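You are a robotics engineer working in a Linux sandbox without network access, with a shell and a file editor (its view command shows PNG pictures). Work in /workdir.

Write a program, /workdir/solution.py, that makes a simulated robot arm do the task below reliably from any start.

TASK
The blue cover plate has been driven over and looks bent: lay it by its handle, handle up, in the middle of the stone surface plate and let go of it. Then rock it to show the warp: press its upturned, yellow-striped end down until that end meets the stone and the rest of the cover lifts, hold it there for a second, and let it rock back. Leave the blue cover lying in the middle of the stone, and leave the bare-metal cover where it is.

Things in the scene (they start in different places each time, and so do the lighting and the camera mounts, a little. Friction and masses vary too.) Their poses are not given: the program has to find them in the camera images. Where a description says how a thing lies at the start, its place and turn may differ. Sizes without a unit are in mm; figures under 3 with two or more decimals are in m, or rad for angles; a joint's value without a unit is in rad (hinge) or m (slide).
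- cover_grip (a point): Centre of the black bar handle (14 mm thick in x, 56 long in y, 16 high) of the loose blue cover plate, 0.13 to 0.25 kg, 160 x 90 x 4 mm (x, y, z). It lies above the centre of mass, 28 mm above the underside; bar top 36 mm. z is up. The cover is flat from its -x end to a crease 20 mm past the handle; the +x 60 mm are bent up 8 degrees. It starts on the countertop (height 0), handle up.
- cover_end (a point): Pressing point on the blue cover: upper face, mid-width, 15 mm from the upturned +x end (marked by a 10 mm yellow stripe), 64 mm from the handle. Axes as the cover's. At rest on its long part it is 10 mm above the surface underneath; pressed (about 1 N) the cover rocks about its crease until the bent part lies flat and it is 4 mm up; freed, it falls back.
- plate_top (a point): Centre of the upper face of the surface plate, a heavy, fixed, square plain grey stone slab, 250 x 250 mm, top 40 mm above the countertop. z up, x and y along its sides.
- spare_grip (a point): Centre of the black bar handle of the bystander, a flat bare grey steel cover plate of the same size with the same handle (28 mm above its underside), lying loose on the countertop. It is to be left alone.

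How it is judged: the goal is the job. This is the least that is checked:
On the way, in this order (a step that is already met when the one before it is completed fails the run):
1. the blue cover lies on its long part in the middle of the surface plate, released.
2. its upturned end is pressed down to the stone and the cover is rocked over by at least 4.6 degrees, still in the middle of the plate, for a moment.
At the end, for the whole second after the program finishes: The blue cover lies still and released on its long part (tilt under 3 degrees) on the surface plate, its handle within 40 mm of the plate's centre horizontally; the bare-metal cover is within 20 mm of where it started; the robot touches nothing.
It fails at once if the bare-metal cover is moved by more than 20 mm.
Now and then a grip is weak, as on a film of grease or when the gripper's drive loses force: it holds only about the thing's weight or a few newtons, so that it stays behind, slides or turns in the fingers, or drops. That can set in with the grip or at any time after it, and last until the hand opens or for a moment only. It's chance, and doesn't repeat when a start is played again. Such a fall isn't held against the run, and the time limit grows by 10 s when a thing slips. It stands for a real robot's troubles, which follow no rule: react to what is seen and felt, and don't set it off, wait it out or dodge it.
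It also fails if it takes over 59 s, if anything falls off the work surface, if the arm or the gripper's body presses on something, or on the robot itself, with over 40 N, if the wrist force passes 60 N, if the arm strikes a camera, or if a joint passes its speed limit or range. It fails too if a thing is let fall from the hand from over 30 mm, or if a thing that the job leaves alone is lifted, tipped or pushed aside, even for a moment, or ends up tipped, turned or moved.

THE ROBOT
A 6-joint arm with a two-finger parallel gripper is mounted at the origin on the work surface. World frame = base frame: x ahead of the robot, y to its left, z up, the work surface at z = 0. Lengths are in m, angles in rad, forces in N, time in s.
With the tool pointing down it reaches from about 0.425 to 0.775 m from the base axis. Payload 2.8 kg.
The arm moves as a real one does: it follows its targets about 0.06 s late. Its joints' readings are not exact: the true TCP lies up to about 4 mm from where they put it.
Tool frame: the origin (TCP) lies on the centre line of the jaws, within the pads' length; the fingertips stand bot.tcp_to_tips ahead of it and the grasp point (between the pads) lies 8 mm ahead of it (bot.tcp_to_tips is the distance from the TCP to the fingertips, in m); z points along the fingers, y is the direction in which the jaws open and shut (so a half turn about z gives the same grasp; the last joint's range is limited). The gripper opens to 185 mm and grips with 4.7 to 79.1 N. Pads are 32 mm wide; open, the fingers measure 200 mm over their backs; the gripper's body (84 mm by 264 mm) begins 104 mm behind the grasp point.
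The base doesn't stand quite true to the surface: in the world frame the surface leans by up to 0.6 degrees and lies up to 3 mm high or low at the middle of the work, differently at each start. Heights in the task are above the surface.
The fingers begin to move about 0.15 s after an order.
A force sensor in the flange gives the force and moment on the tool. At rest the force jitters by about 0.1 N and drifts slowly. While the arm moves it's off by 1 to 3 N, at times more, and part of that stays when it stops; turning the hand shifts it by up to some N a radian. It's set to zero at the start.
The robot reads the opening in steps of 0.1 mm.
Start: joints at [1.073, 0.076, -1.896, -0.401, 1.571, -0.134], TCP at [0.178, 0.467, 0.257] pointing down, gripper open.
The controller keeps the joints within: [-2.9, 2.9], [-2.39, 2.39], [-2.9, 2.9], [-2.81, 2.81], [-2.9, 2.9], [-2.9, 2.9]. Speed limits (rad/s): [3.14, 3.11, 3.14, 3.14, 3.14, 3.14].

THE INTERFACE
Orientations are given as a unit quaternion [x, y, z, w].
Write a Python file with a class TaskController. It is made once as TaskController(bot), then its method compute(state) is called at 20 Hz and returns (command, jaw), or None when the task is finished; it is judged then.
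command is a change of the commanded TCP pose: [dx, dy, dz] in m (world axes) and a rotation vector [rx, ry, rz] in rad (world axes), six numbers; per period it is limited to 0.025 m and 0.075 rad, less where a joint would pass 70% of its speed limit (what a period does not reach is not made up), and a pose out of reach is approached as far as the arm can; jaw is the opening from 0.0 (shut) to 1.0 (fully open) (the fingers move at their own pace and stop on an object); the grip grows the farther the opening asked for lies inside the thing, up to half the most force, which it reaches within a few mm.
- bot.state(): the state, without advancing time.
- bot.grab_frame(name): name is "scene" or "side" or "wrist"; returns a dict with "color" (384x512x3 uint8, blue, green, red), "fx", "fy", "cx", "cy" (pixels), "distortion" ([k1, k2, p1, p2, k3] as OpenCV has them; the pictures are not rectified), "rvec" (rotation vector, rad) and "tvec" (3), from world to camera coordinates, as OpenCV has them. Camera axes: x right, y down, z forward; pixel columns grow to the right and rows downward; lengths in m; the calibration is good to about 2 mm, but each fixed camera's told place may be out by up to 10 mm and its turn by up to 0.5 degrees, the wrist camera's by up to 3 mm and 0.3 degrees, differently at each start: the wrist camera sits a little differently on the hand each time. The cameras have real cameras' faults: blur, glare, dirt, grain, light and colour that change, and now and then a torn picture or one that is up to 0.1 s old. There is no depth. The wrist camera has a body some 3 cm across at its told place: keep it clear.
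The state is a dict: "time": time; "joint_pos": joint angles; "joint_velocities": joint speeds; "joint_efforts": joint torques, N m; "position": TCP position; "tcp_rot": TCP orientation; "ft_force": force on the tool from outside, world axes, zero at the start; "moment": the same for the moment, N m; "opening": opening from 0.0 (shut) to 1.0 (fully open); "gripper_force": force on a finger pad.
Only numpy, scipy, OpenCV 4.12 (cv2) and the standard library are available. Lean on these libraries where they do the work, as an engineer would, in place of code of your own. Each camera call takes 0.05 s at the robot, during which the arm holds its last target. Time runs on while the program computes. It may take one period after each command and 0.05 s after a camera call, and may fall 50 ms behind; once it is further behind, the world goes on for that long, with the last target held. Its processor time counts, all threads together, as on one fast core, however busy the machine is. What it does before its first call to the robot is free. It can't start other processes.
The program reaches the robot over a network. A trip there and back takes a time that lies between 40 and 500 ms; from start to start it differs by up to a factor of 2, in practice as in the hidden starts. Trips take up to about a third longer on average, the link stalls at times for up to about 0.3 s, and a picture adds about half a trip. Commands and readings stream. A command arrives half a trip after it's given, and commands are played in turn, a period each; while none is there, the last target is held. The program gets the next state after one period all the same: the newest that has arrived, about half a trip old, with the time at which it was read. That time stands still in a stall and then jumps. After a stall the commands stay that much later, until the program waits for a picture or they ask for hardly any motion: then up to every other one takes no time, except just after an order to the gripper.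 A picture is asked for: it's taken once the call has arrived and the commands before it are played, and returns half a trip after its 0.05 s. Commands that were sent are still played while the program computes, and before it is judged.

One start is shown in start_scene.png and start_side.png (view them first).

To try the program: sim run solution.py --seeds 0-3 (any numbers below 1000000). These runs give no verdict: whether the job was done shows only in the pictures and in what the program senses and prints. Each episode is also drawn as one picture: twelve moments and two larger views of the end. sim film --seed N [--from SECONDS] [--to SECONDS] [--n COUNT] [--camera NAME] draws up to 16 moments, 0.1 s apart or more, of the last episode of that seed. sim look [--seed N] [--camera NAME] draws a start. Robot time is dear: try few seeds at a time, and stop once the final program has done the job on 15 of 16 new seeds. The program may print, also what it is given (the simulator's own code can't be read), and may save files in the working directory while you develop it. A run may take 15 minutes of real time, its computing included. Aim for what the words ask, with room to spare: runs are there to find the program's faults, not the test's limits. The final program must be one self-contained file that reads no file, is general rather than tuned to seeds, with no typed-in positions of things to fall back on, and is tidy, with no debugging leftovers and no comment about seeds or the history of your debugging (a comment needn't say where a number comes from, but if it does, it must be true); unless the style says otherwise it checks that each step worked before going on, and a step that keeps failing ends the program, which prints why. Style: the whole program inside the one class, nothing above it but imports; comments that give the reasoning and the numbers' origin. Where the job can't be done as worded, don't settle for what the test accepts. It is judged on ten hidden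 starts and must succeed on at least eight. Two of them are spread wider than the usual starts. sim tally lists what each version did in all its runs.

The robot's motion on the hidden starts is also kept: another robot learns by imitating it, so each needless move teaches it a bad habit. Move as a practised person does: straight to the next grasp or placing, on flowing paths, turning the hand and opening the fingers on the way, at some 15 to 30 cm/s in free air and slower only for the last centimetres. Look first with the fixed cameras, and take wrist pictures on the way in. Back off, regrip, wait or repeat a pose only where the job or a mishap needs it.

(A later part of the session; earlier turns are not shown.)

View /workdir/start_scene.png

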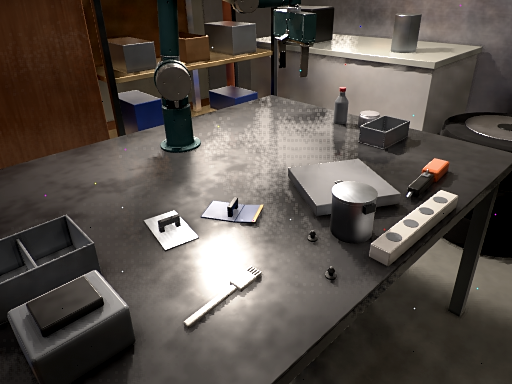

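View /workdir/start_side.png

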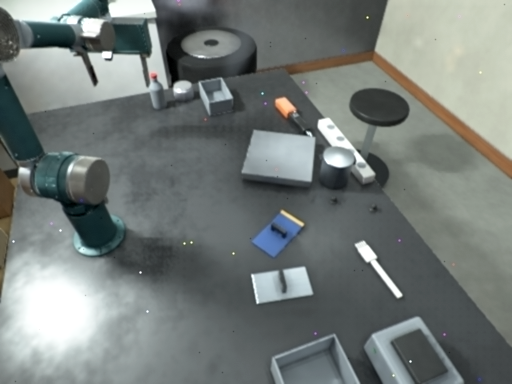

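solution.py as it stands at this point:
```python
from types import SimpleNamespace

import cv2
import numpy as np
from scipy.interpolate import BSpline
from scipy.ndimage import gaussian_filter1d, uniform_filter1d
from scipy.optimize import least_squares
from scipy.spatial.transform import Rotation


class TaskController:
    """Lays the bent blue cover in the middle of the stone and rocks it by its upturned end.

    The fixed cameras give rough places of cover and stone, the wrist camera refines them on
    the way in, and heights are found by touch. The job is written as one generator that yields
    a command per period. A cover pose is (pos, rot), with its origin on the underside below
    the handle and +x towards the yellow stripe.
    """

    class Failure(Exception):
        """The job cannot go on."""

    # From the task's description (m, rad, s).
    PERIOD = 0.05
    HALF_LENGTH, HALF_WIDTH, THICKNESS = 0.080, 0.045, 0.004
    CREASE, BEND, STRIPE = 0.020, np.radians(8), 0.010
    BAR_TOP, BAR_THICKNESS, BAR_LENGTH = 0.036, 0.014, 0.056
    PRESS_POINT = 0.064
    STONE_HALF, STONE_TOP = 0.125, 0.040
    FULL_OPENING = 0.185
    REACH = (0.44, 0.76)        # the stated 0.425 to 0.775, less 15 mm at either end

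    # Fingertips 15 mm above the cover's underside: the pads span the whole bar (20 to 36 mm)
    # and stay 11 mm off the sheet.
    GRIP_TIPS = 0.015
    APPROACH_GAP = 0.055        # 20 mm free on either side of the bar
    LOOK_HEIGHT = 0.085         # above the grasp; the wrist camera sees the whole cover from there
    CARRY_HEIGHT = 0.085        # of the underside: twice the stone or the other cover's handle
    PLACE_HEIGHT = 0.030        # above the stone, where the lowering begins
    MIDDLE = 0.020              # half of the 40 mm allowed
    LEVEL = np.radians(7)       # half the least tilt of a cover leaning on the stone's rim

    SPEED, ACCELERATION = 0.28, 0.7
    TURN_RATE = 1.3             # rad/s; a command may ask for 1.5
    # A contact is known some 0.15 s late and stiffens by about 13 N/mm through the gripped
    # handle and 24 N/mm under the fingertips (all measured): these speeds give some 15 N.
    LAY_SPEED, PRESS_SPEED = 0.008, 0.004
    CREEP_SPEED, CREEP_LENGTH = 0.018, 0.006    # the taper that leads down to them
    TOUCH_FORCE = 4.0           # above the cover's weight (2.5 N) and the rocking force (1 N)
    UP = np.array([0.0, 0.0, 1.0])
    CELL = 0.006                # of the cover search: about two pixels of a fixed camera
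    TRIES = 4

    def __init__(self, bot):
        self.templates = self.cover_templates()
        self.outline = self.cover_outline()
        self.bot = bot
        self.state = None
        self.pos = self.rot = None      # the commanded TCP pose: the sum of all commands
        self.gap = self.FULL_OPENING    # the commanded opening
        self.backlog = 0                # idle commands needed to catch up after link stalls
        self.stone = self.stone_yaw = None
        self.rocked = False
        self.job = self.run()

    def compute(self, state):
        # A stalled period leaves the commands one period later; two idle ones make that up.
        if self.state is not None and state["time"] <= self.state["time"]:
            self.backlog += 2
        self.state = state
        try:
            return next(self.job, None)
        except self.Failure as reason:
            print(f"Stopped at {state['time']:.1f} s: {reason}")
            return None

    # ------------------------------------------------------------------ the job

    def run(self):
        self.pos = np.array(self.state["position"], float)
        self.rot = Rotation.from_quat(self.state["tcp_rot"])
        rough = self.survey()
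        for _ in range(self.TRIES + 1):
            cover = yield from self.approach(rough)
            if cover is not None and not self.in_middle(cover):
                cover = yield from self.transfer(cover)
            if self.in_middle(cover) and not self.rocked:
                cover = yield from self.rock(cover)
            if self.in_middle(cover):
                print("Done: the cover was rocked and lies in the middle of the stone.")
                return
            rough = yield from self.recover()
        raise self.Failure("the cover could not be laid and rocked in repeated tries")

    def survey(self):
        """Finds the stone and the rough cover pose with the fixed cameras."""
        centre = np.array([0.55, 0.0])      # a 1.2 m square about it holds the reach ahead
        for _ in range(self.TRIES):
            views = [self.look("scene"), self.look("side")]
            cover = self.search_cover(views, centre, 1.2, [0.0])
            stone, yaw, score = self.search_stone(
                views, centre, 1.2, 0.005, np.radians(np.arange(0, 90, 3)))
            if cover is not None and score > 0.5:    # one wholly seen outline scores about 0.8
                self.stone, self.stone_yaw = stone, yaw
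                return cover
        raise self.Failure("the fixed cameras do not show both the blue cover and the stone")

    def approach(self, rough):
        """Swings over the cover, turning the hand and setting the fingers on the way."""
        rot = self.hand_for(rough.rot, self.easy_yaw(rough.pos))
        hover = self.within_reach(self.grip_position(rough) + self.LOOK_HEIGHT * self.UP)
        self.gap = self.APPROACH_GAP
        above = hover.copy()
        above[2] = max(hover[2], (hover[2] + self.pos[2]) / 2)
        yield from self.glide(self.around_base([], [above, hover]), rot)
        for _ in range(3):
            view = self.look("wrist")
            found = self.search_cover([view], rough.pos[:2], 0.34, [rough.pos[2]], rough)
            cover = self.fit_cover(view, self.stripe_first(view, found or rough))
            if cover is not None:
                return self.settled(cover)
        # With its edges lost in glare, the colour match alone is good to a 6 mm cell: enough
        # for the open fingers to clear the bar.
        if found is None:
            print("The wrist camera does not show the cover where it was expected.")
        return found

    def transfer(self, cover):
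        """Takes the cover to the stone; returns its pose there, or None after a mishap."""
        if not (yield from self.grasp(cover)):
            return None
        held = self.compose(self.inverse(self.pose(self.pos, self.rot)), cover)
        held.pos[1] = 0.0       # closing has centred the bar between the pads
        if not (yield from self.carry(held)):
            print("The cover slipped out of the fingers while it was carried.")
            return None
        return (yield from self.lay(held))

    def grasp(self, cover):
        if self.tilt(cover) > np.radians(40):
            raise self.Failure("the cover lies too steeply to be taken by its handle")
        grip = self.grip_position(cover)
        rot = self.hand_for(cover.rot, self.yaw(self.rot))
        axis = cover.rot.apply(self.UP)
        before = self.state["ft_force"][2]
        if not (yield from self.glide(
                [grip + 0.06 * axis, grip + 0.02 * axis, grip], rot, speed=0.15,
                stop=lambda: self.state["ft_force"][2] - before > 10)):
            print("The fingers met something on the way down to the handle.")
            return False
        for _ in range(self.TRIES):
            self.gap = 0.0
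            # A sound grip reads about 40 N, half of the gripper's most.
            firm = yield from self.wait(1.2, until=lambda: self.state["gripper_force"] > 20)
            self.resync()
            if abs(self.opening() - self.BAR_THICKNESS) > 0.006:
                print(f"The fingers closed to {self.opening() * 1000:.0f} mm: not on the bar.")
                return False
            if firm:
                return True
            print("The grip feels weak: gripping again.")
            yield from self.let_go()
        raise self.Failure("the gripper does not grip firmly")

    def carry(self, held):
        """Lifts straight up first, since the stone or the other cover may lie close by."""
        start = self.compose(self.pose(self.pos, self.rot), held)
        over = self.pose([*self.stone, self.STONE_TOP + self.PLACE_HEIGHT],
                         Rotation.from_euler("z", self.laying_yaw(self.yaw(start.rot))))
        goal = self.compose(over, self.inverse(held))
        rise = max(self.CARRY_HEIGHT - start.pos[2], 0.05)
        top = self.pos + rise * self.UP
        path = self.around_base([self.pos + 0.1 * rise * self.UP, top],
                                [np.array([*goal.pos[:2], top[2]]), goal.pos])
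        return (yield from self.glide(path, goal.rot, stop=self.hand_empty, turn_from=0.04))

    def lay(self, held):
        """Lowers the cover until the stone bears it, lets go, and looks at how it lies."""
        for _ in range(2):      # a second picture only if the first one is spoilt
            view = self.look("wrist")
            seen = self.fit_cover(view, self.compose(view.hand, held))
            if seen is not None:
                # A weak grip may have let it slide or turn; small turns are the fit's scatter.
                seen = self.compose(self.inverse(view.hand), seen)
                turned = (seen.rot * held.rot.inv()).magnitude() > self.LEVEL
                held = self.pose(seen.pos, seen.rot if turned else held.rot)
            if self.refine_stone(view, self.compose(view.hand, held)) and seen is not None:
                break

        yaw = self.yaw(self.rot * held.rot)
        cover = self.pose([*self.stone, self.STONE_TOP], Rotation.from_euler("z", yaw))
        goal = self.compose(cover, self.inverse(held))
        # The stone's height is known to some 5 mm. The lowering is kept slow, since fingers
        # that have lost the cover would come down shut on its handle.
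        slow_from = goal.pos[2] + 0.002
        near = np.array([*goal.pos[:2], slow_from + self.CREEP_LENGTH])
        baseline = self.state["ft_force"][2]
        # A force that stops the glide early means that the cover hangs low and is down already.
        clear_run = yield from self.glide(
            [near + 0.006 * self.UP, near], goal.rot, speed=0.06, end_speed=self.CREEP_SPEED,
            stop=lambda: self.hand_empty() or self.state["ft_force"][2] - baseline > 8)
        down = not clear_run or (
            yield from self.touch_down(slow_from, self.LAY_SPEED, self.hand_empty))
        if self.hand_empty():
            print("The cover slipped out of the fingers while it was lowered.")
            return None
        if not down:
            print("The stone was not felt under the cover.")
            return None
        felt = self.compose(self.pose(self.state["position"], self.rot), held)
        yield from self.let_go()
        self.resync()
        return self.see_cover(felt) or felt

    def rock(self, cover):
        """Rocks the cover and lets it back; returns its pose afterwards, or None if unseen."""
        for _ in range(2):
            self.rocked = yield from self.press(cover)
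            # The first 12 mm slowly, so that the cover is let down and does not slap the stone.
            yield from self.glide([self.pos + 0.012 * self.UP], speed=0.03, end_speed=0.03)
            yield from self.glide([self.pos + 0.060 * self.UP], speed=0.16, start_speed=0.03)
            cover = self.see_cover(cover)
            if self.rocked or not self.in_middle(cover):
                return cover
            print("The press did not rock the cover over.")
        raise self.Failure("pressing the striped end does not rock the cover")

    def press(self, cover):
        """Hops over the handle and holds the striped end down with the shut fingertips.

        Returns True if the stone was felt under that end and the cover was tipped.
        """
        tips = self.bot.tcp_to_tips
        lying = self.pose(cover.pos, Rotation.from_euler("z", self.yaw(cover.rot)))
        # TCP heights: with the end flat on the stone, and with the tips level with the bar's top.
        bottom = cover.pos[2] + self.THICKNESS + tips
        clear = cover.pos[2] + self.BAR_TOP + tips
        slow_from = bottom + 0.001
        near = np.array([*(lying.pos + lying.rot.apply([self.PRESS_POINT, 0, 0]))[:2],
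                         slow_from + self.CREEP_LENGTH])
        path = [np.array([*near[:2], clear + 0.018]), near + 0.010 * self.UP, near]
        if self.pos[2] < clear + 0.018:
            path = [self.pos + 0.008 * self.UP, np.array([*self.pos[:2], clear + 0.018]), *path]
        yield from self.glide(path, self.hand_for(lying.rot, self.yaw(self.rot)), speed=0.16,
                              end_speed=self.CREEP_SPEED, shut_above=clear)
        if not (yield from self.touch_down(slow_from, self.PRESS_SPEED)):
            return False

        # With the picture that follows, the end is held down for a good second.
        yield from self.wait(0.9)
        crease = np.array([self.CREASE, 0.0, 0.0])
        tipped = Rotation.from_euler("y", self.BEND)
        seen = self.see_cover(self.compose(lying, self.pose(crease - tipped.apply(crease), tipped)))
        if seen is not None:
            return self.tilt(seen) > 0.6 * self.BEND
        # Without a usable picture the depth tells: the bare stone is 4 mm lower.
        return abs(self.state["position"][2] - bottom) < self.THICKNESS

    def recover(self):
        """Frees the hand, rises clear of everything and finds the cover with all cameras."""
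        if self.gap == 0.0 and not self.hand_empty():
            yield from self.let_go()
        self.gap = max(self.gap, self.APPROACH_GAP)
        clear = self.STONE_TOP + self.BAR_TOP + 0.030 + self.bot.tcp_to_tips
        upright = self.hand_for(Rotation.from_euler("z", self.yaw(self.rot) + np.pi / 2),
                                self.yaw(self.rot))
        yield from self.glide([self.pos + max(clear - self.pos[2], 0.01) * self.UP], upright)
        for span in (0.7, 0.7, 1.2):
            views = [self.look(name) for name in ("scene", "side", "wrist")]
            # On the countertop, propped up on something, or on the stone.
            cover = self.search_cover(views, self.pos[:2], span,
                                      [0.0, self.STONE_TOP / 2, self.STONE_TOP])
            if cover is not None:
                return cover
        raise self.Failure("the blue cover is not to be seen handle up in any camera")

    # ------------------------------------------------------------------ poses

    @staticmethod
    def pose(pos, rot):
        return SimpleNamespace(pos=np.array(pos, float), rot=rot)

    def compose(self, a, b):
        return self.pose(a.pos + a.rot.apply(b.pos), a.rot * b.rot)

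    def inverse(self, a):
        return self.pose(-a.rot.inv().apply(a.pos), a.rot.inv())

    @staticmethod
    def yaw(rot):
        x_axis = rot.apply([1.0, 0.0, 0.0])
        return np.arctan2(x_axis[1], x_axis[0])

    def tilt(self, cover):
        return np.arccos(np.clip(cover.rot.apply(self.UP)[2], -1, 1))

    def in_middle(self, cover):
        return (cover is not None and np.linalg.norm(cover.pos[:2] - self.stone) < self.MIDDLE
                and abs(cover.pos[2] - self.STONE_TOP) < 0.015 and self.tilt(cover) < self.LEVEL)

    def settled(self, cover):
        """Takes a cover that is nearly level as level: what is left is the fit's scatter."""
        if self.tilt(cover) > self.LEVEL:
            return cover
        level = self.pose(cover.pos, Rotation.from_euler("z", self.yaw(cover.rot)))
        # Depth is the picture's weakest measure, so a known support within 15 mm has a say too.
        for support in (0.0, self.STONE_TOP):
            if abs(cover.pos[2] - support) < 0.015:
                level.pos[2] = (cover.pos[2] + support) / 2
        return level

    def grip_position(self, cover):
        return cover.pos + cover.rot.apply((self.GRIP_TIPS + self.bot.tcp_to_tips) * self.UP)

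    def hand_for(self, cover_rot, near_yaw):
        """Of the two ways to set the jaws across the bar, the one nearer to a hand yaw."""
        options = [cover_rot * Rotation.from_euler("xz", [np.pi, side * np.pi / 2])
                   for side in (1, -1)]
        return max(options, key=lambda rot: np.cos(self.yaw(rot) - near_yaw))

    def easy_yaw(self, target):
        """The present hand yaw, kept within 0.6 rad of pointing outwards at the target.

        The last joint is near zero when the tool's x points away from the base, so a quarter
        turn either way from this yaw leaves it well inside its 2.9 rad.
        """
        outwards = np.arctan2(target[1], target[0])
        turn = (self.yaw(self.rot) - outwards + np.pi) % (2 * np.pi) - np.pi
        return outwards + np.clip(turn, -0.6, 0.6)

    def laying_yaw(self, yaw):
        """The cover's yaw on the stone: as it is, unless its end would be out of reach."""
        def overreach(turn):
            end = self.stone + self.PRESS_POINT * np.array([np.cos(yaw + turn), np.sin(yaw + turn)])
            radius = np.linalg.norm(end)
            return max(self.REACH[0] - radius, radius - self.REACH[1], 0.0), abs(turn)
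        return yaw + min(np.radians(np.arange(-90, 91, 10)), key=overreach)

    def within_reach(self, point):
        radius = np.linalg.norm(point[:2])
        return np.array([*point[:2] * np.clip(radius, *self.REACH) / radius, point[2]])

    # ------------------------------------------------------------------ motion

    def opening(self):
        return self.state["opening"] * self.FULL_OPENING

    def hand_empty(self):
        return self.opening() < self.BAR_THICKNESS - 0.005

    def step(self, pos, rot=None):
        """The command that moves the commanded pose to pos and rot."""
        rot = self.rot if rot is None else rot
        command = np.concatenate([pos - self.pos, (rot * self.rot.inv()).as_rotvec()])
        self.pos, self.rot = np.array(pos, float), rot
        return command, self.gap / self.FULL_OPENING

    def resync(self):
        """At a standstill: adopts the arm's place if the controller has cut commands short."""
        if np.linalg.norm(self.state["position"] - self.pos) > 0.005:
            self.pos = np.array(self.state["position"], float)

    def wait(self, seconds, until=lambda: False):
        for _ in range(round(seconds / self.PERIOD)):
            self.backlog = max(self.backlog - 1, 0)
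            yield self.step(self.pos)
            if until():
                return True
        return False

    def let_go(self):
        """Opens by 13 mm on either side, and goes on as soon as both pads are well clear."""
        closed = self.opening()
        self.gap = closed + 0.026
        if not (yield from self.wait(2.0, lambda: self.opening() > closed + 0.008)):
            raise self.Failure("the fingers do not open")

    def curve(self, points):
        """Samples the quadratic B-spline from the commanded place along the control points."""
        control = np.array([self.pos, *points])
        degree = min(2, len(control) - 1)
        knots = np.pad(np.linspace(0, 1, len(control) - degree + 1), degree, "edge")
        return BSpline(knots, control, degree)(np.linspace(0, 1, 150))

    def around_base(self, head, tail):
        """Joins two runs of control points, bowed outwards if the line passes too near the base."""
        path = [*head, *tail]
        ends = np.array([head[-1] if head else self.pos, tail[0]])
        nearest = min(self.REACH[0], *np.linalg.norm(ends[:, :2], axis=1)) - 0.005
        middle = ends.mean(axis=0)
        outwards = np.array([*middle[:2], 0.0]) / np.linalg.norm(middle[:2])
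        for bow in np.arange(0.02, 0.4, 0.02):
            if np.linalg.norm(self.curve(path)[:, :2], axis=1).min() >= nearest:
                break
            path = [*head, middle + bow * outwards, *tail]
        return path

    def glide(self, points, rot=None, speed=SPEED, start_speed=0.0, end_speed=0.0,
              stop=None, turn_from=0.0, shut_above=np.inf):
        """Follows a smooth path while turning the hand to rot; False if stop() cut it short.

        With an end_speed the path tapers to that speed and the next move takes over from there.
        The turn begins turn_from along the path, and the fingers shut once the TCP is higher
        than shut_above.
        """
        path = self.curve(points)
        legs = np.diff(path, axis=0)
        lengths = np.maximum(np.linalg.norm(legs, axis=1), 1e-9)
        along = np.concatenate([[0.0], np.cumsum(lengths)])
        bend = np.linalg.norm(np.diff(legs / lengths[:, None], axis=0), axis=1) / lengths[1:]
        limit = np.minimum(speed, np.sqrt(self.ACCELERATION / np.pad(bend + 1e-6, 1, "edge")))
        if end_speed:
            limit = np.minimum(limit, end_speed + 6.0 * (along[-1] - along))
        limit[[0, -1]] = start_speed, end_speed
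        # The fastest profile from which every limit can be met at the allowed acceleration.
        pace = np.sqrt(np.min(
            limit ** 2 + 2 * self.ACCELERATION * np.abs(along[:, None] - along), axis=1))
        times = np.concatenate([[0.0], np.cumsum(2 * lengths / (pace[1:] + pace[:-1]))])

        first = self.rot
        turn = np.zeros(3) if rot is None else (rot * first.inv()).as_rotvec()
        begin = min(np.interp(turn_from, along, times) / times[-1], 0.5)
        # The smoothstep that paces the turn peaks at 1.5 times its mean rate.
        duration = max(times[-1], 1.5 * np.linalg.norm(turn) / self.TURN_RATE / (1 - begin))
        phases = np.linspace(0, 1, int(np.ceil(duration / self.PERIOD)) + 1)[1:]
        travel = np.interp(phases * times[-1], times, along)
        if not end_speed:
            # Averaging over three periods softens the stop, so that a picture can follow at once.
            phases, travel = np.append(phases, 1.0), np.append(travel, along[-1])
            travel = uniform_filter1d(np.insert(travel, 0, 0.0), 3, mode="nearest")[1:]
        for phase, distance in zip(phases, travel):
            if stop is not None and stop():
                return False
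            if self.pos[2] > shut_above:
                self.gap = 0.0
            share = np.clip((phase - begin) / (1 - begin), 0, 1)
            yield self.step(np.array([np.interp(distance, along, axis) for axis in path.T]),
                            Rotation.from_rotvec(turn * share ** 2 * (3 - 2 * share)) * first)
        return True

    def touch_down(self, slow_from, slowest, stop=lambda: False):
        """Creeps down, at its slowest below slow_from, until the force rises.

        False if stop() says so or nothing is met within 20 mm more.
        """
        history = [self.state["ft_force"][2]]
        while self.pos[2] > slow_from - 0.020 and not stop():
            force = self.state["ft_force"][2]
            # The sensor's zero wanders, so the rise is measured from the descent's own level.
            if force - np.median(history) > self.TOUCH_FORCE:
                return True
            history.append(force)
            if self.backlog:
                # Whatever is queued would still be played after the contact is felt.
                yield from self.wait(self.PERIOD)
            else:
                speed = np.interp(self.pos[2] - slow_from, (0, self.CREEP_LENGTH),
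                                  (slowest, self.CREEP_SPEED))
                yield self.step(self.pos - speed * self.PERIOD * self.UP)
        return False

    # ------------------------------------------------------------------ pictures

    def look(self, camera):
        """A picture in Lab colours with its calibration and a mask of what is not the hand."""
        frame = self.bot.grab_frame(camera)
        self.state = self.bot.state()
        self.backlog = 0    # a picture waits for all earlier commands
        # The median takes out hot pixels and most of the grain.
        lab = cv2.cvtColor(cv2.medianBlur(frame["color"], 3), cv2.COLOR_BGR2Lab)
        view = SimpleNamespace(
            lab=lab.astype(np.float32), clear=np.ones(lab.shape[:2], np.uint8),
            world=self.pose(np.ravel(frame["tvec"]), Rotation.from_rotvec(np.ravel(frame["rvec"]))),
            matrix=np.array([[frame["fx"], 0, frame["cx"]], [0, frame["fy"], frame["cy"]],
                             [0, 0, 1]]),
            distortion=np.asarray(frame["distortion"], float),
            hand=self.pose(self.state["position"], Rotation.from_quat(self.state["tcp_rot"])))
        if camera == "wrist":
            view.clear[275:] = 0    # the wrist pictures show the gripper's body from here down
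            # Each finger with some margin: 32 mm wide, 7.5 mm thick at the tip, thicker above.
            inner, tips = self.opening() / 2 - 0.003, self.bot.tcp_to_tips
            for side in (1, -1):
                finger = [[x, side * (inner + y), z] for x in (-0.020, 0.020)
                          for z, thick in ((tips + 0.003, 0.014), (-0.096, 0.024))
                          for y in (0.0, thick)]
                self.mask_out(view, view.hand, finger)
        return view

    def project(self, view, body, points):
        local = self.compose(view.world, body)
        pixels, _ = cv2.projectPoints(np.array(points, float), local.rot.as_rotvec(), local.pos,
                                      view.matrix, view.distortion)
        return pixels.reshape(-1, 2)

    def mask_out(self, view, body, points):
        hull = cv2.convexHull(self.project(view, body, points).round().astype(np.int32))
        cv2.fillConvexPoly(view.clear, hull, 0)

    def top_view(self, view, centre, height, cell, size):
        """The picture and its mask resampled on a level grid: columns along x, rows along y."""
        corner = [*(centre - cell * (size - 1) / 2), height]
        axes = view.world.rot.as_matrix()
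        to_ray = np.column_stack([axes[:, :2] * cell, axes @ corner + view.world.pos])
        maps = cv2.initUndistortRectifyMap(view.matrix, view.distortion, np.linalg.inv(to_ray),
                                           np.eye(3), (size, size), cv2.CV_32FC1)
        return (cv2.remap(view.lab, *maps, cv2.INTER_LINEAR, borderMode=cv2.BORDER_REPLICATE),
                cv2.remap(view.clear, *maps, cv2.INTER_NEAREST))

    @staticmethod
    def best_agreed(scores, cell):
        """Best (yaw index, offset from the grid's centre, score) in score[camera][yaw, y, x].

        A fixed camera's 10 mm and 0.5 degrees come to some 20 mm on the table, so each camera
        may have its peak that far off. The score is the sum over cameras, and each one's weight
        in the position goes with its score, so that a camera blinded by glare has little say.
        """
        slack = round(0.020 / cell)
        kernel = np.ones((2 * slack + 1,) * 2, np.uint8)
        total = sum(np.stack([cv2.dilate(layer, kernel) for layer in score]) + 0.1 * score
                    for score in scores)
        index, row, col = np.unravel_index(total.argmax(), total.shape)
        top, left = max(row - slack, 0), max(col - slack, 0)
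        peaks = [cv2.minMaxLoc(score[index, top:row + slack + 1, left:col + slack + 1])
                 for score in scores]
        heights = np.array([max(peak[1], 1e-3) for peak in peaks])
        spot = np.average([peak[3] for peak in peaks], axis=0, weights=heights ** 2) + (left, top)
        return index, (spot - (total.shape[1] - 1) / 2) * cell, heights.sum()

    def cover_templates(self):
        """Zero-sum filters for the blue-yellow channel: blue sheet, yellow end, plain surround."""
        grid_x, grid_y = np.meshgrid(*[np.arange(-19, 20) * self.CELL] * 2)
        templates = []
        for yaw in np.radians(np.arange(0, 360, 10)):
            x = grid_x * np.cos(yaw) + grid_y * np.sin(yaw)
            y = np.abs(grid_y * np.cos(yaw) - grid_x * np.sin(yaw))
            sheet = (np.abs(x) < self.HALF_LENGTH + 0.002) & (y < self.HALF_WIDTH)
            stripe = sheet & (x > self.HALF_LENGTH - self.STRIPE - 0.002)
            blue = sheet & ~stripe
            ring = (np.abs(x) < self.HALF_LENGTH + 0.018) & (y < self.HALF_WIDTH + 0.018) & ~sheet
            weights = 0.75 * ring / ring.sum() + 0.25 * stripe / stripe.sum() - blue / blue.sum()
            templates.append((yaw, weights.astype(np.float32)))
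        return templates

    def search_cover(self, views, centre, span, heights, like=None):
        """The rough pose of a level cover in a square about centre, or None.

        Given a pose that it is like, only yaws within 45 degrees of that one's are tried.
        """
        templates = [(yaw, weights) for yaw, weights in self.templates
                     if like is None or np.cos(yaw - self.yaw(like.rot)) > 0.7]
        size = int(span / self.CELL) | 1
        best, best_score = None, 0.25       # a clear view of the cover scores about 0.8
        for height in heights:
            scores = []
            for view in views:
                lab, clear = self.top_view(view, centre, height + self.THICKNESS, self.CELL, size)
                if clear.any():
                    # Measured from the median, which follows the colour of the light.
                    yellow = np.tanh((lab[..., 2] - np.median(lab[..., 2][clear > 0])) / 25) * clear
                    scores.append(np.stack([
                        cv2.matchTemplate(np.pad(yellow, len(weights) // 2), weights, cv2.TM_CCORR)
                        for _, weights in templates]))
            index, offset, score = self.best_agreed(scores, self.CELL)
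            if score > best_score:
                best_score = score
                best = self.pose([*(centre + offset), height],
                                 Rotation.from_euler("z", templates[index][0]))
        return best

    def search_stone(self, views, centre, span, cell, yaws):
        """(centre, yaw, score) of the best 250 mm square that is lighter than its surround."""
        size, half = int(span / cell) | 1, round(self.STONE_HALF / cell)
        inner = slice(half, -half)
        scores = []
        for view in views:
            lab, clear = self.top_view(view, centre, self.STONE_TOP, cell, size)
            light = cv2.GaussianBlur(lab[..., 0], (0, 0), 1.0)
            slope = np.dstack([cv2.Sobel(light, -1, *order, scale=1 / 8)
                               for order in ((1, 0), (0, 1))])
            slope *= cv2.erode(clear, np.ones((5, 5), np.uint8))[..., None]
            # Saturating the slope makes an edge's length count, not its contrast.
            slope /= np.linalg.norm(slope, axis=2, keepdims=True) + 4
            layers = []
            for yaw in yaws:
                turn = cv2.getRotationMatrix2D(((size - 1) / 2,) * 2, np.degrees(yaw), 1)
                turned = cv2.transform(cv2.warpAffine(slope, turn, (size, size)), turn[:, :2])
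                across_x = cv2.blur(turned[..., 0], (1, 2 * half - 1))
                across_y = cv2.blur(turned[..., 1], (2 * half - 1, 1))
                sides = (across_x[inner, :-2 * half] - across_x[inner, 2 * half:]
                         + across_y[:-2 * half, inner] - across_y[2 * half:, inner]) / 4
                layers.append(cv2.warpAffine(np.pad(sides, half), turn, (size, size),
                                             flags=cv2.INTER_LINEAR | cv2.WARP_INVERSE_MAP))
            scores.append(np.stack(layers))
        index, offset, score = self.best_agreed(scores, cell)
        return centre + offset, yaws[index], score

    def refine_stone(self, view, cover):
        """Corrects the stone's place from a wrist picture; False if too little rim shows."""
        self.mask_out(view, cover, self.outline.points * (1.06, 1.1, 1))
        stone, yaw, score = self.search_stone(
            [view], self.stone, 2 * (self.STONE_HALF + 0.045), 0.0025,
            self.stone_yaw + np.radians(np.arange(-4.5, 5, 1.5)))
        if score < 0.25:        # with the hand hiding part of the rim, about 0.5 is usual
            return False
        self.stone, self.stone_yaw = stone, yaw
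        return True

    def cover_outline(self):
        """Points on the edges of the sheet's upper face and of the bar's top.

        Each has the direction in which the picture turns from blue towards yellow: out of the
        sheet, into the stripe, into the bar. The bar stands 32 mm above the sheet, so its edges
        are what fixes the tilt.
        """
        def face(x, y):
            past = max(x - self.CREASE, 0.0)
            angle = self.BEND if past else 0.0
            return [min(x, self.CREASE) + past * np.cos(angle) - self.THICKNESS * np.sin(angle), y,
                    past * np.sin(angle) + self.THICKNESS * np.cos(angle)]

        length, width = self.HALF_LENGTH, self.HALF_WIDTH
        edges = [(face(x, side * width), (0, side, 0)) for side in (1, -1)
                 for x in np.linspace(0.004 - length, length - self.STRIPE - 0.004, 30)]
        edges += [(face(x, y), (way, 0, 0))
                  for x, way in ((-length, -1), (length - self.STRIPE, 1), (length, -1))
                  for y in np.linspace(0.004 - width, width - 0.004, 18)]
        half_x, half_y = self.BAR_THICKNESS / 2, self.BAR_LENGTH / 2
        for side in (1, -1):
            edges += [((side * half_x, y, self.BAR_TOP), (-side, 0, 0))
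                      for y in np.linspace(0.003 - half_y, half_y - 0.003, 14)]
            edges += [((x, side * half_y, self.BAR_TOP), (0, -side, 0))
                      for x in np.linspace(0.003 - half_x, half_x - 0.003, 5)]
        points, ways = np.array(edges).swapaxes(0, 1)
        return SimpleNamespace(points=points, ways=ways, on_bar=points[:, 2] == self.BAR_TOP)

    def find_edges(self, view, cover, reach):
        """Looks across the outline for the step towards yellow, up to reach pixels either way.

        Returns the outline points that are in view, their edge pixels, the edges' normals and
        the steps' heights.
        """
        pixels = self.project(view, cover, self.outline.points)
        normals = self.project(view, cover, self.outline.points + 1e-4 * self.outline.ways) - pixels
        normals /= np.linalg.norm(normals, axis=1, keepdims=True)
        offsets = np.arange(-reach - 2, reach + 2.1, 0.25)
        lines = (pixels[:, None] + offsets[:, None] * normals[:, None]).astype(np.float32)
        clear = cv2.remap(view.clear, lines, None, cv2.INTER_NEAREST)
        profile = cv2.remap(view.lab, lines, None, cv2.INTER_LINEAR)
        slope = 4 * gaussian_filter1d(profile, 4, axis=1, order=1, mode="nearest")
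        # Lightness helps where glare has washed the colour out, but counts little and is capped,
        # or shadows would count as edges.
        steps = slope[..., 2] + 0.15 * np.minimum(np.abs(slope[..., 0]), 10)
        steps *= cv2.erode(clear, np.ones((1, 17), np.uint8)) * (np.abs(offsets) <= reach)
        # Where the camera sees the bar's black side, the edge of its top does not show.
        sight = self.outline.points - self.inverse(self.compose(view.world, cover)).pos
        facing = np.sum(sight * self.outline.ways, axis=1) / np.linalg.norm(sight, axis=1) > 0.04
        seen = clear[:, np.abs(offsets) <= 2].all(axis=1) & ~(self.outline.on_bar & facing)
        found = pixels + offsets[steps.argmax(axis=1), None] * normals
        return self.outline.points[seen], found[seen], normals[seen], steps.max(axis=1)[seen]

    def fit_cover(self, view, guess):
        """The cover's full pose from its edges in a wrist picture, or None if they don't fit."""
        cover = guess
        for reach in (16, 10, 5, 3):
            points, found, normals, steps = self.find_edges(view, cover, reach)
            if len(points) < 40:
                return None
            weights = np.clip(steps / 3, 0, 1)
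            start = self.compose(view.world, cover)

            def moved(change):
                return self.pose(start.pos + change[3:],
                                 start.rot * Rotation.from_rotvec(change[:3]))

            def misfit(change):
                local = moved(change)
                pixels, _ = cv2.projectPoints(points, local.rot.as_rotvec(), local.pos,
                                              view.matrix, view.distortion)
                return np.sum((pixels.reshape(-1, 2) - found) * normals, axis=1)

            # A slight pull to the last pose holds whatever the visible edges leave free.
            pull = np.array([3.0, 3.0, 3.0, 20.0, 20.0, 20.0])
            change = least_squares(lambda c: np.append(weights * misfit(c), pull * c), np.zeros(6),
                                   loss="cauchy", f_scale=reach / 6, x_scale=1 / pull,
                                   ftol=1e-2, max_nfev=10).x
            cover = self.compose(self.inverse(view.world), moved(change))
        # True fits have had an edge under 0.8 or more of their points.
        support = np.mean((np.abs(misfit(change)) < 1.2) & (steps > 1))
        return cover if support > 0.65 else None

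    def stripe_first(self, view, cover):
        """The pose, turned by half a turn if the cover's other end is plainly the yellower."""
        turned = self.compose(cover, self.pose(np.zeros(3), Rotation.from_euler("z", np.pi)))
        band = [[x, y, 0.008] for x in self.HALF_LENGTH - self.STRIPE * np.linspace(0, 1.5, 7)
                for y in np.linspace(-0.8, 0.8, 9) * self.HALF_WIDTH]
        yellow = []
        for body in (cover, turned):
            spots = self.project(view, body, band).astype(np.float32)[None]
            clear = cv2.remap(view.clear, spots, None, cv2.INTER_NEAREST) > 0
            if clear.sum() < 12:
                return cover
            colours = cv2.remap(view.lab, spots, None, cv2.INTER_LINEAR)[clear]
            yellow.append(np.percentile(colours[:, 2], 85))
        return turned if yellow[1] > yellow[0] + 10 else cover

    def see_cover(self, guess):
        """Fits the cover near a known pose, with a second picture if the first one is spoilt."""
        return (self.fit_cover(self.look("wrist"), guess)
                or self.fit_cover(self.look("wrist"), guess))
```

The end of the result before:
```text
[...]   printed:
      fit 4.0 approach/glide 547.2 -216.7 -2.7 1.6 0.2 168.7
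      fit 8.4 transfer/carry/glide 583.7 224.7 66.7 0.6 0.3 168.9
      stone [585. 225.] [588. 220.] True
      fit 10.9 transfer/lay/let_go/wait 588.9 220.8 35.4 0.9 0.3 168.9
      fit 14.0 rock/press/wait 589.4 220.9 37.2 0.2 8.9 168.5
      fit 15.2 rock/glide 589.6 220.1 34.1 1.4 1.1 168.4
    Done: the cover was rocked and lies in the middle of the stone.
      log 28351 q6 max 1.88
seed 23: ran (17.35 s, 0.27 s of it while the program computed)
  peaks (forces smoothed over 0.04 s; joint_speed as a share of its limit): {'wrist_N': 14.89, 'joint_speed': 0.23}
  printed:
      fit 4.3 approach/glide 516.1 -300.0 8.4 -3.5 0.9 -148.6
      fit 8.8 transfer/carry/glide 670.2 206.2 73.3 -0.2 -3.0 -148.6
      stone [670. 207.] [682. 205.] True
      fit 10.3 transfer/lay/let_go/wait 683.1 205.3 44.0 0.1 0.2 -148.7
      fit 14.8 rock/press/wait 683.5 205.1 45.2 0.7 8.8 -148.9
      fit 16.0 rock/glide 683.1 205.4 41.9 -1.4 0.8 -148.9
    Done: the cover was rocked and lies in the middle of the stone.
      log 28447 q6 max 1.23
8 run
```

```bash
cd /workdir; python3 - <<'E'
s=open('solution.py').read()
a='''self.rot), held)
        yield from self.let_go()
'''
assert s.count(a)==1
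s=s.replace(a,'''self.rot), held)
        # Weak fingers slide on down the bar, but the cover cannot be lower than the stone.
        felt.pos[2] = max(felt.pos[2], self.STONE_TOP - 0.005)
        yield from self.let_go()
''')
s=s.replace("these speeds give some 15 N.","these speeds give 10 to 25 N.")
open('solution.py','w').write(s)
E
sim run solution.py --seeds 100-107 | grep -v -e printed
```

```text
seed 100: ran (14.88 s, 0.25 s of it while the program computed)
  peaks (forces smoothed over 0.04 s; joint_speed as a share of its limit): {'wrist_N': 8.34, 'joint_speed': 0.21}
    Done: the cover was rocked and lies in the middle of the stone.
seed 101: ran (17.87 s, 0.25 s of it while the program computed)
  peaks (forces smoothed over 0.04 s; joint_speed as a share of its limit): {'wrist_N': 17.56, 'joint_speed': 0.2}
    Done: the cover was rocked and lies in the middle of the stone.
seed 102: ran (16.87 s, 0.26 s of it while the program computed)
  peaks (forces smoothed over 0.04 s; joint_speed as a share of its limit): {'wrist_N': 29.67, 'joint_speed': 0.24}
    Done: the cover was rocked and lies in the middle of the stone.
seed 103: ran (14.92 s, 0.28 s of it while the program computed)
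  peaks (forces smoothed over 0.04 s; joint_speed as a share of its limit): {'wrist_N': 17.42, 'joint_speed': 0.2}
    Done: the cover was rocked and lies in the middle of the stone.
seed 104: ran (16.46 s, 0.2 s of it while the program computed)
  peaks (forces smoothed over 0.04 s; joint_speed as a share of its limit): {'wrist_N': 17.5, 'joint_speed': 0.29}
    Done: the cover was rocked and lies in the middle of the stone.
seed 105: ran (17.75 s, 0.2 s of it while the program computed)
  peaks (forces smoothed over 0.04 s; joint_speed as a share of its limit): {'wrist_N': 14.31, 'joint_speed': 0.21}
    Done: the cover was rocked and lies in the middle of the stone.
seed 106: ran (15.6 s, 0.25 s of it while the program computed)
  peaks (forces smoothed over 0.04 s; joint_speed as a share of its limit): {'wrist_N': 30.7, 'joint_speed': 0.2}
    Done: the cover was rocked and lies in the middle of the stone.
seed 107: ran (16.27 s, 0.23 s of it while the program computed)
  peaks (forces smoothed over 0.04 s; joint_speed as a share of its limit): {'wrist_N': 16.92, 'joint_speed': 0.22}
    Done: the cover was rocked and lies in the middle of the stone.
seed 100 drawn, picture: /workdir/pics/film_59_100.png
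seed 101 drawn, picture: /workdir/pics/film_59_101.png
seed 102 drawn, picture: /workdir/pics/film_59_102.png
seed 103 drawn, picture: /workdir/pics/film_59_103.png
seed 104 drawn, picture: /workdir/pics/film_59_104.png
seed 105 drawn, picture: /workdir/pics/film_59_105.png
seed 106 drawn, picture: /workdir/pics/film_59_106.png
seed 107 drawn, picture: /workdir/pics/film_59_107.png
8 run
```

```bash
cd /workdir; sim run solution.py --seeds 108-115 | grep -v -e printed -e drawn; python3 - <<'E'
import cv2,glob,numpy as np
fs=sorted(glob.glob('pics/film_*_1[01][0-9].png'),key=lambda f:f[-7:])
print(len(fs))
ims=[cv2.resize(cv2.imread(f)[675:],None,fx=.5,fy=.5,interpolation=cv2.INTER_AREA) for f in fs]
ims+= [ims[0]*0]*2
cv2.imwrite('o.png',np.vstack([np.hstack(ims[i:i+3]) for i in range(0,18,3)]))
E
```

View /workdir/o.png

```text
seed 108: ran (16.93 s, 0.25 s of it while the program computed)
  peaks (forces smoothed over 0.04 s; joint_speed as a share of its limit): {'wrist_N': 18.75, 'joint_speed': 0.2}
    Done: the cover was rocked and lies in the middle of the stone.
seed 109: ran (17.52 s, 0.27 s of it while the program computed)
  peaks (forces smoothed over 0.04 s; joint_speed as a share of its limit): {'wrist_N': 16.0, 'joint_speed': 0.2}
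    Done: the cover was rocked and lies in the middle of the stone.
seed 110: ran (16.73 s, 0.28 s of it while the program computed)
  peaks (forces smoothed over 0.04 s; joint_speed as a share of its limit): {'wrist_N': 10.66, 'joint_speed': 0.2}
    Done: the cover was rocked and lies in the middle of the stone.
seed 111: ran (16.0 s, 0.26 s of it while the program computed)
  peaks (forces smoothed over 0.04 s; joint_speed as a share of its limit): {'wrist_N': 10.9, 'joint_speed': 0.2}
    Done: the cover was rocked and lies in the middle of the stone.
seed 112: ran (16.99 s, 0.23 s of it while the program computed)
  peaks (forces smoothed over 0.04 s; joint_speed as a share of its limit): {'wrist_N': 12.14, 'joint_speed': 0.21}
    Done: the cover was rocked and lies in the middle of the stone.
seed 113: ran (16.84 s, 0.23 s of it while the program computed)
  peaks (forces smoothed over 0.04 s; joint_speed as a share of its limit): {'wrist_N': 23.12, 'joint_speed': 0.23}
    Done: the cover was rocked and lies in the middle of the stone.
seed 114: ran (16.24 s, 0.23 s of it while the program computed)
  peaks (forces smoothed over 0.04 s; joint_speed as a share of its limit): {'wrist_N': 17.91, 'joint_speed': 0.2}
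    Done: the cover was rocked and lies in the middle of the stone.
seed 115: ran (16.33 s, 0.23 s of it while the program computed)
  peaks (forces smoothed over 0.04 s; joint_speed as a share of its limit): {'wrist_N': 22.39, 'joint_speed': 0.2}
    Done: the cover was rocked and lies in the middle of the stone.
8 run
16
```

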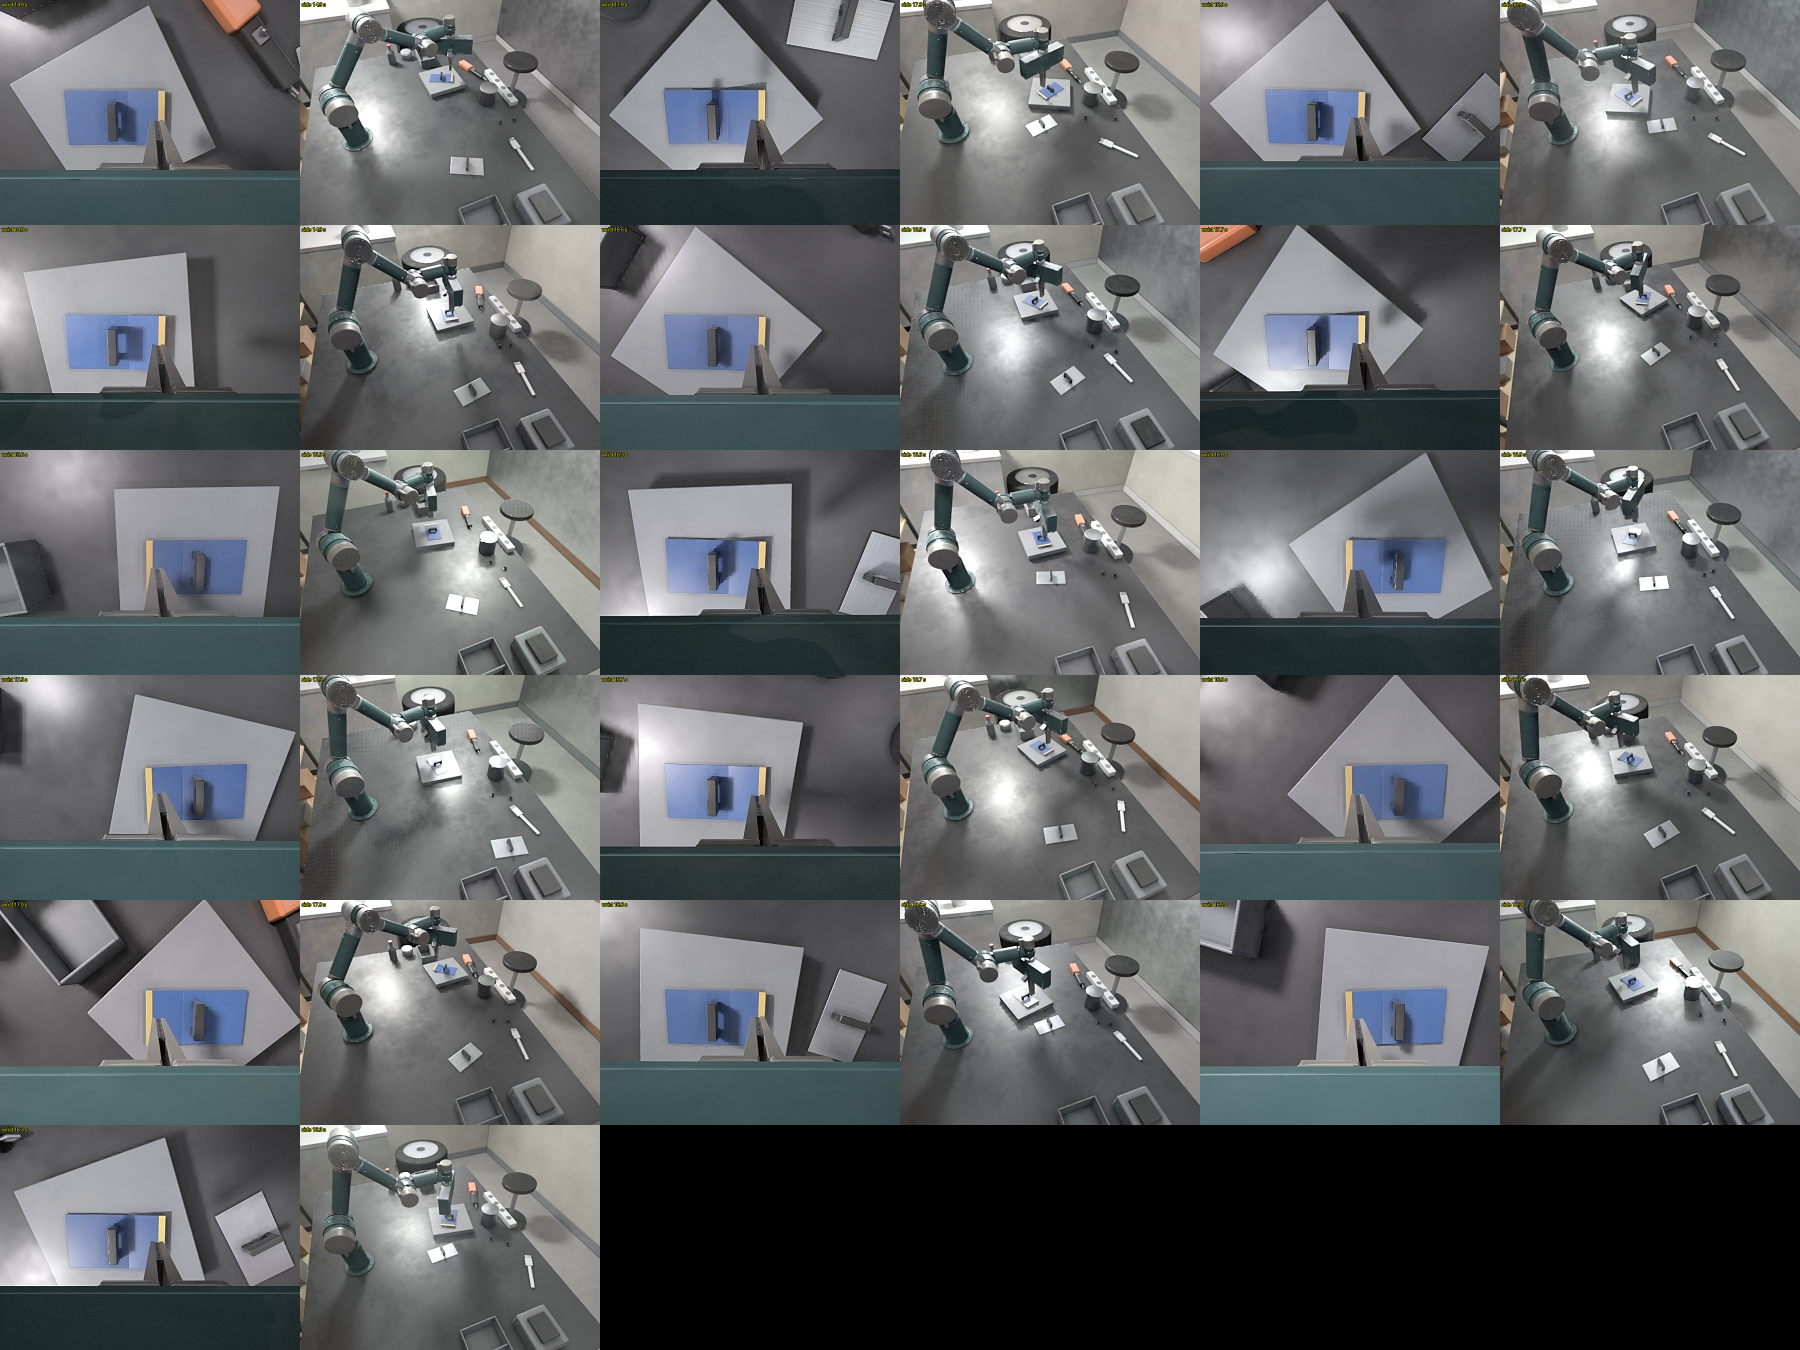

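```bash
cd /workdir; cp solution.py /tmp/tested.py
sed -i 's/these speeds give 10 to 25 N\./these speeds give 10 to 30 N./; s/# True fits have had an edge under 0.8 or more of their points\./# A true fit has an edge under some 80% of its points or more, even in glare./' solution.py
python3 -c "
import ast;print('same code:',ast.dump(ast.parse(open('solution.py').read()))==ast.dump(ast.parse(open('/tmp/tested.py').read())))"
mkdir -p dev; mv d?.py dev.py devtail.py probe?.py per.py off.py geo.py mont.py pl.py plot.py tr.py wp.py o.png m_*.png data logs dev/; rm -rf __pycache__; ls; sim tally
```

```text
same code: True
dev
pics
solution.py
start_scene.png
start_side.png
version 1, probe0.py: 2 runs, on seeds 0-1; peak wrist force 0 N, highest fall 0 mm, largest shift of a thing to be left alone 0 mm
version 2, probe0.py: 22 runs, on seeds 2-23; peak wrist force 0 N, highest fall 0 mm, largest shift of a thing to be left alone 0 mm
version 3, probe1.py: 3 runs, on seeds 0-2; peak wrist force 26 N, highest fall 0 mm, largest shift of a thing to be left alone 0 mm
version 4, dev.py: 4 runs, on seeds 3-6; peak wrist force 51 N, highest fall 0 mm, largest shift of a thing to be left alone 0 mm
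version 5, dev.py: 6 runs, on seeds 6-11; peak wrist force 18 N, highest fall 0 mm, largest shift of a thing to be left alone 0 mm
version 6, dA.py: 1 runs, on seeds 12; peak wrist force 12 N, highest fall 0 mm, largest shift of a thing to be left alone 0 mm
version 7, dB.py: 2 runs, on seeds 13-14; peak wrist force 17 N, highest fall 62 mm, largest shift of a thing to be left alone 0 mm
version 8, dC.py: 2 runs, on seeds 3-4; peak wrist force 17 N, highest fall 33 mm, largest shift of a thing to be left alone 1 mm
version 9, dD.py: 1 runs, on seeds 15; peak wrist force 21 N, highest fall 13 mm, largest shift of a thing to be left alone 0 mm
version 10, dev.py: 8 runs, on seeds 16-23; peak wrist force 24 N, highest fall 0 mm, largest shift of a thing to be left alone 0 mm
version 11, solution.py: 16 runs, on seeds 100-115; peak wrist force 31 N, highest fall 0 mm, largest shift of a thing to be left alone 0 mm
The program as it stands hasn't run.
```

```bash
cd /workdir; sim run solution.py --seeds 116; sim tally | tail -2
```

```text
seed 116: ran (20.86 s, 0.33 s of it while the program computed)
  peaks (forces smoothed over 0.04 s; joint_speed as a share of its limit): {'wrist_N': 20.63, 'joint_speed': 0.2}
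  printed:
    The cover slipped out of the fingers while it was carried.
    Done: the cover was rocked and lies in the middle of the stone.
seed 116 drawn, picture: /workdir/pics/film_68_116.png
1 run
version 11, solution.py: 16 runs, on seeds 100-115; peak wrist force 31 N, highest fall 0 mm, largest shift of a thing to be left alone 0 mm
version 12, solution.py as it stands: 1 runs, on seeds 116; peak wrist force 21 N, highest fall 0 mm, largest shift of a thing to be left alone 0 mm
```

View /workdir/pics/film_68_116.png

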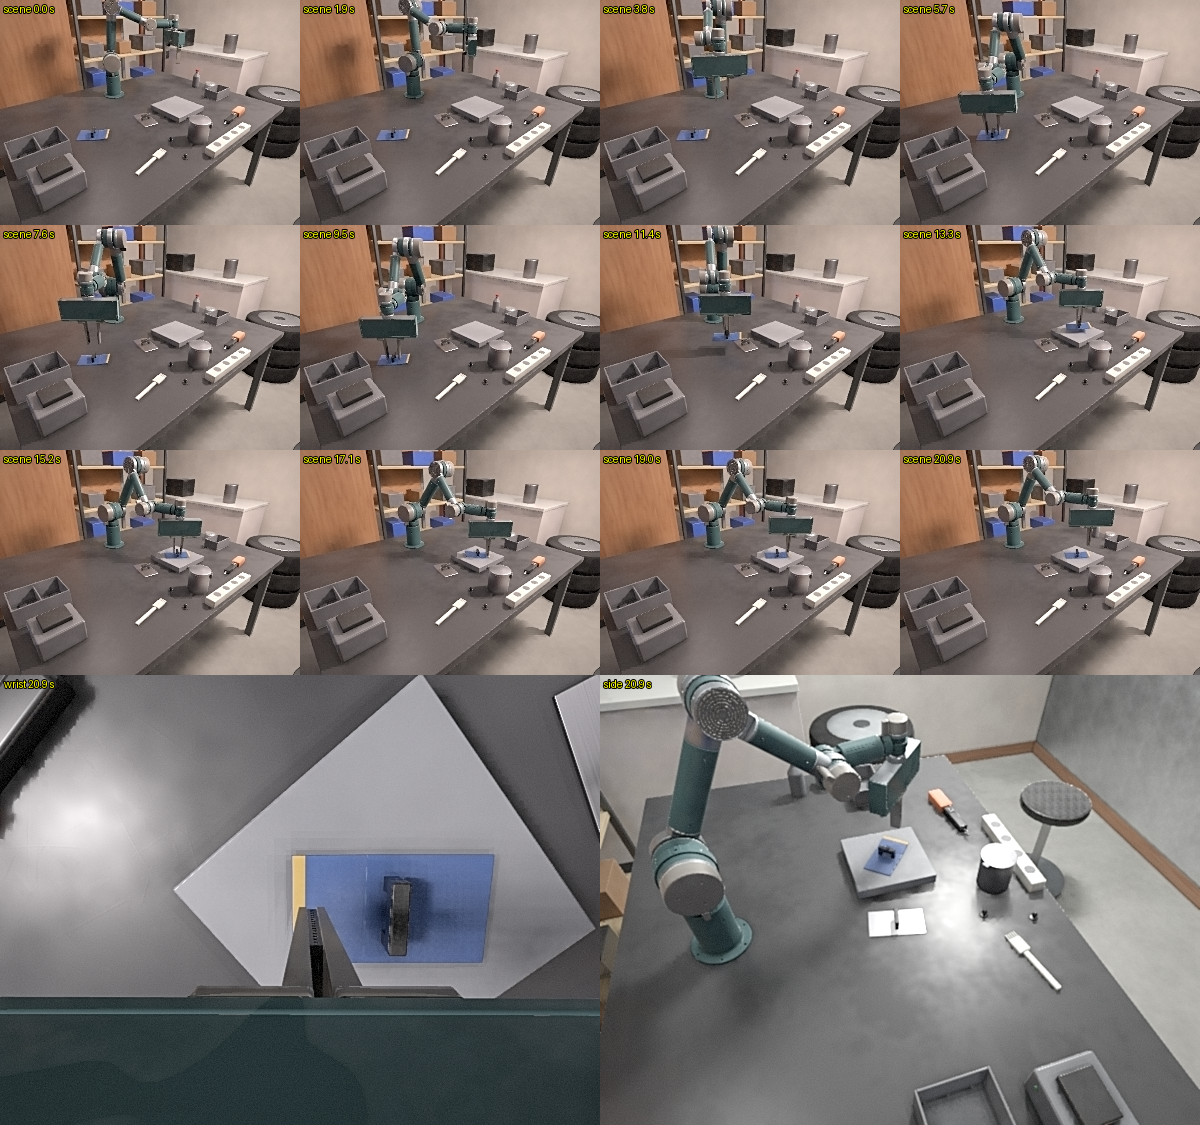

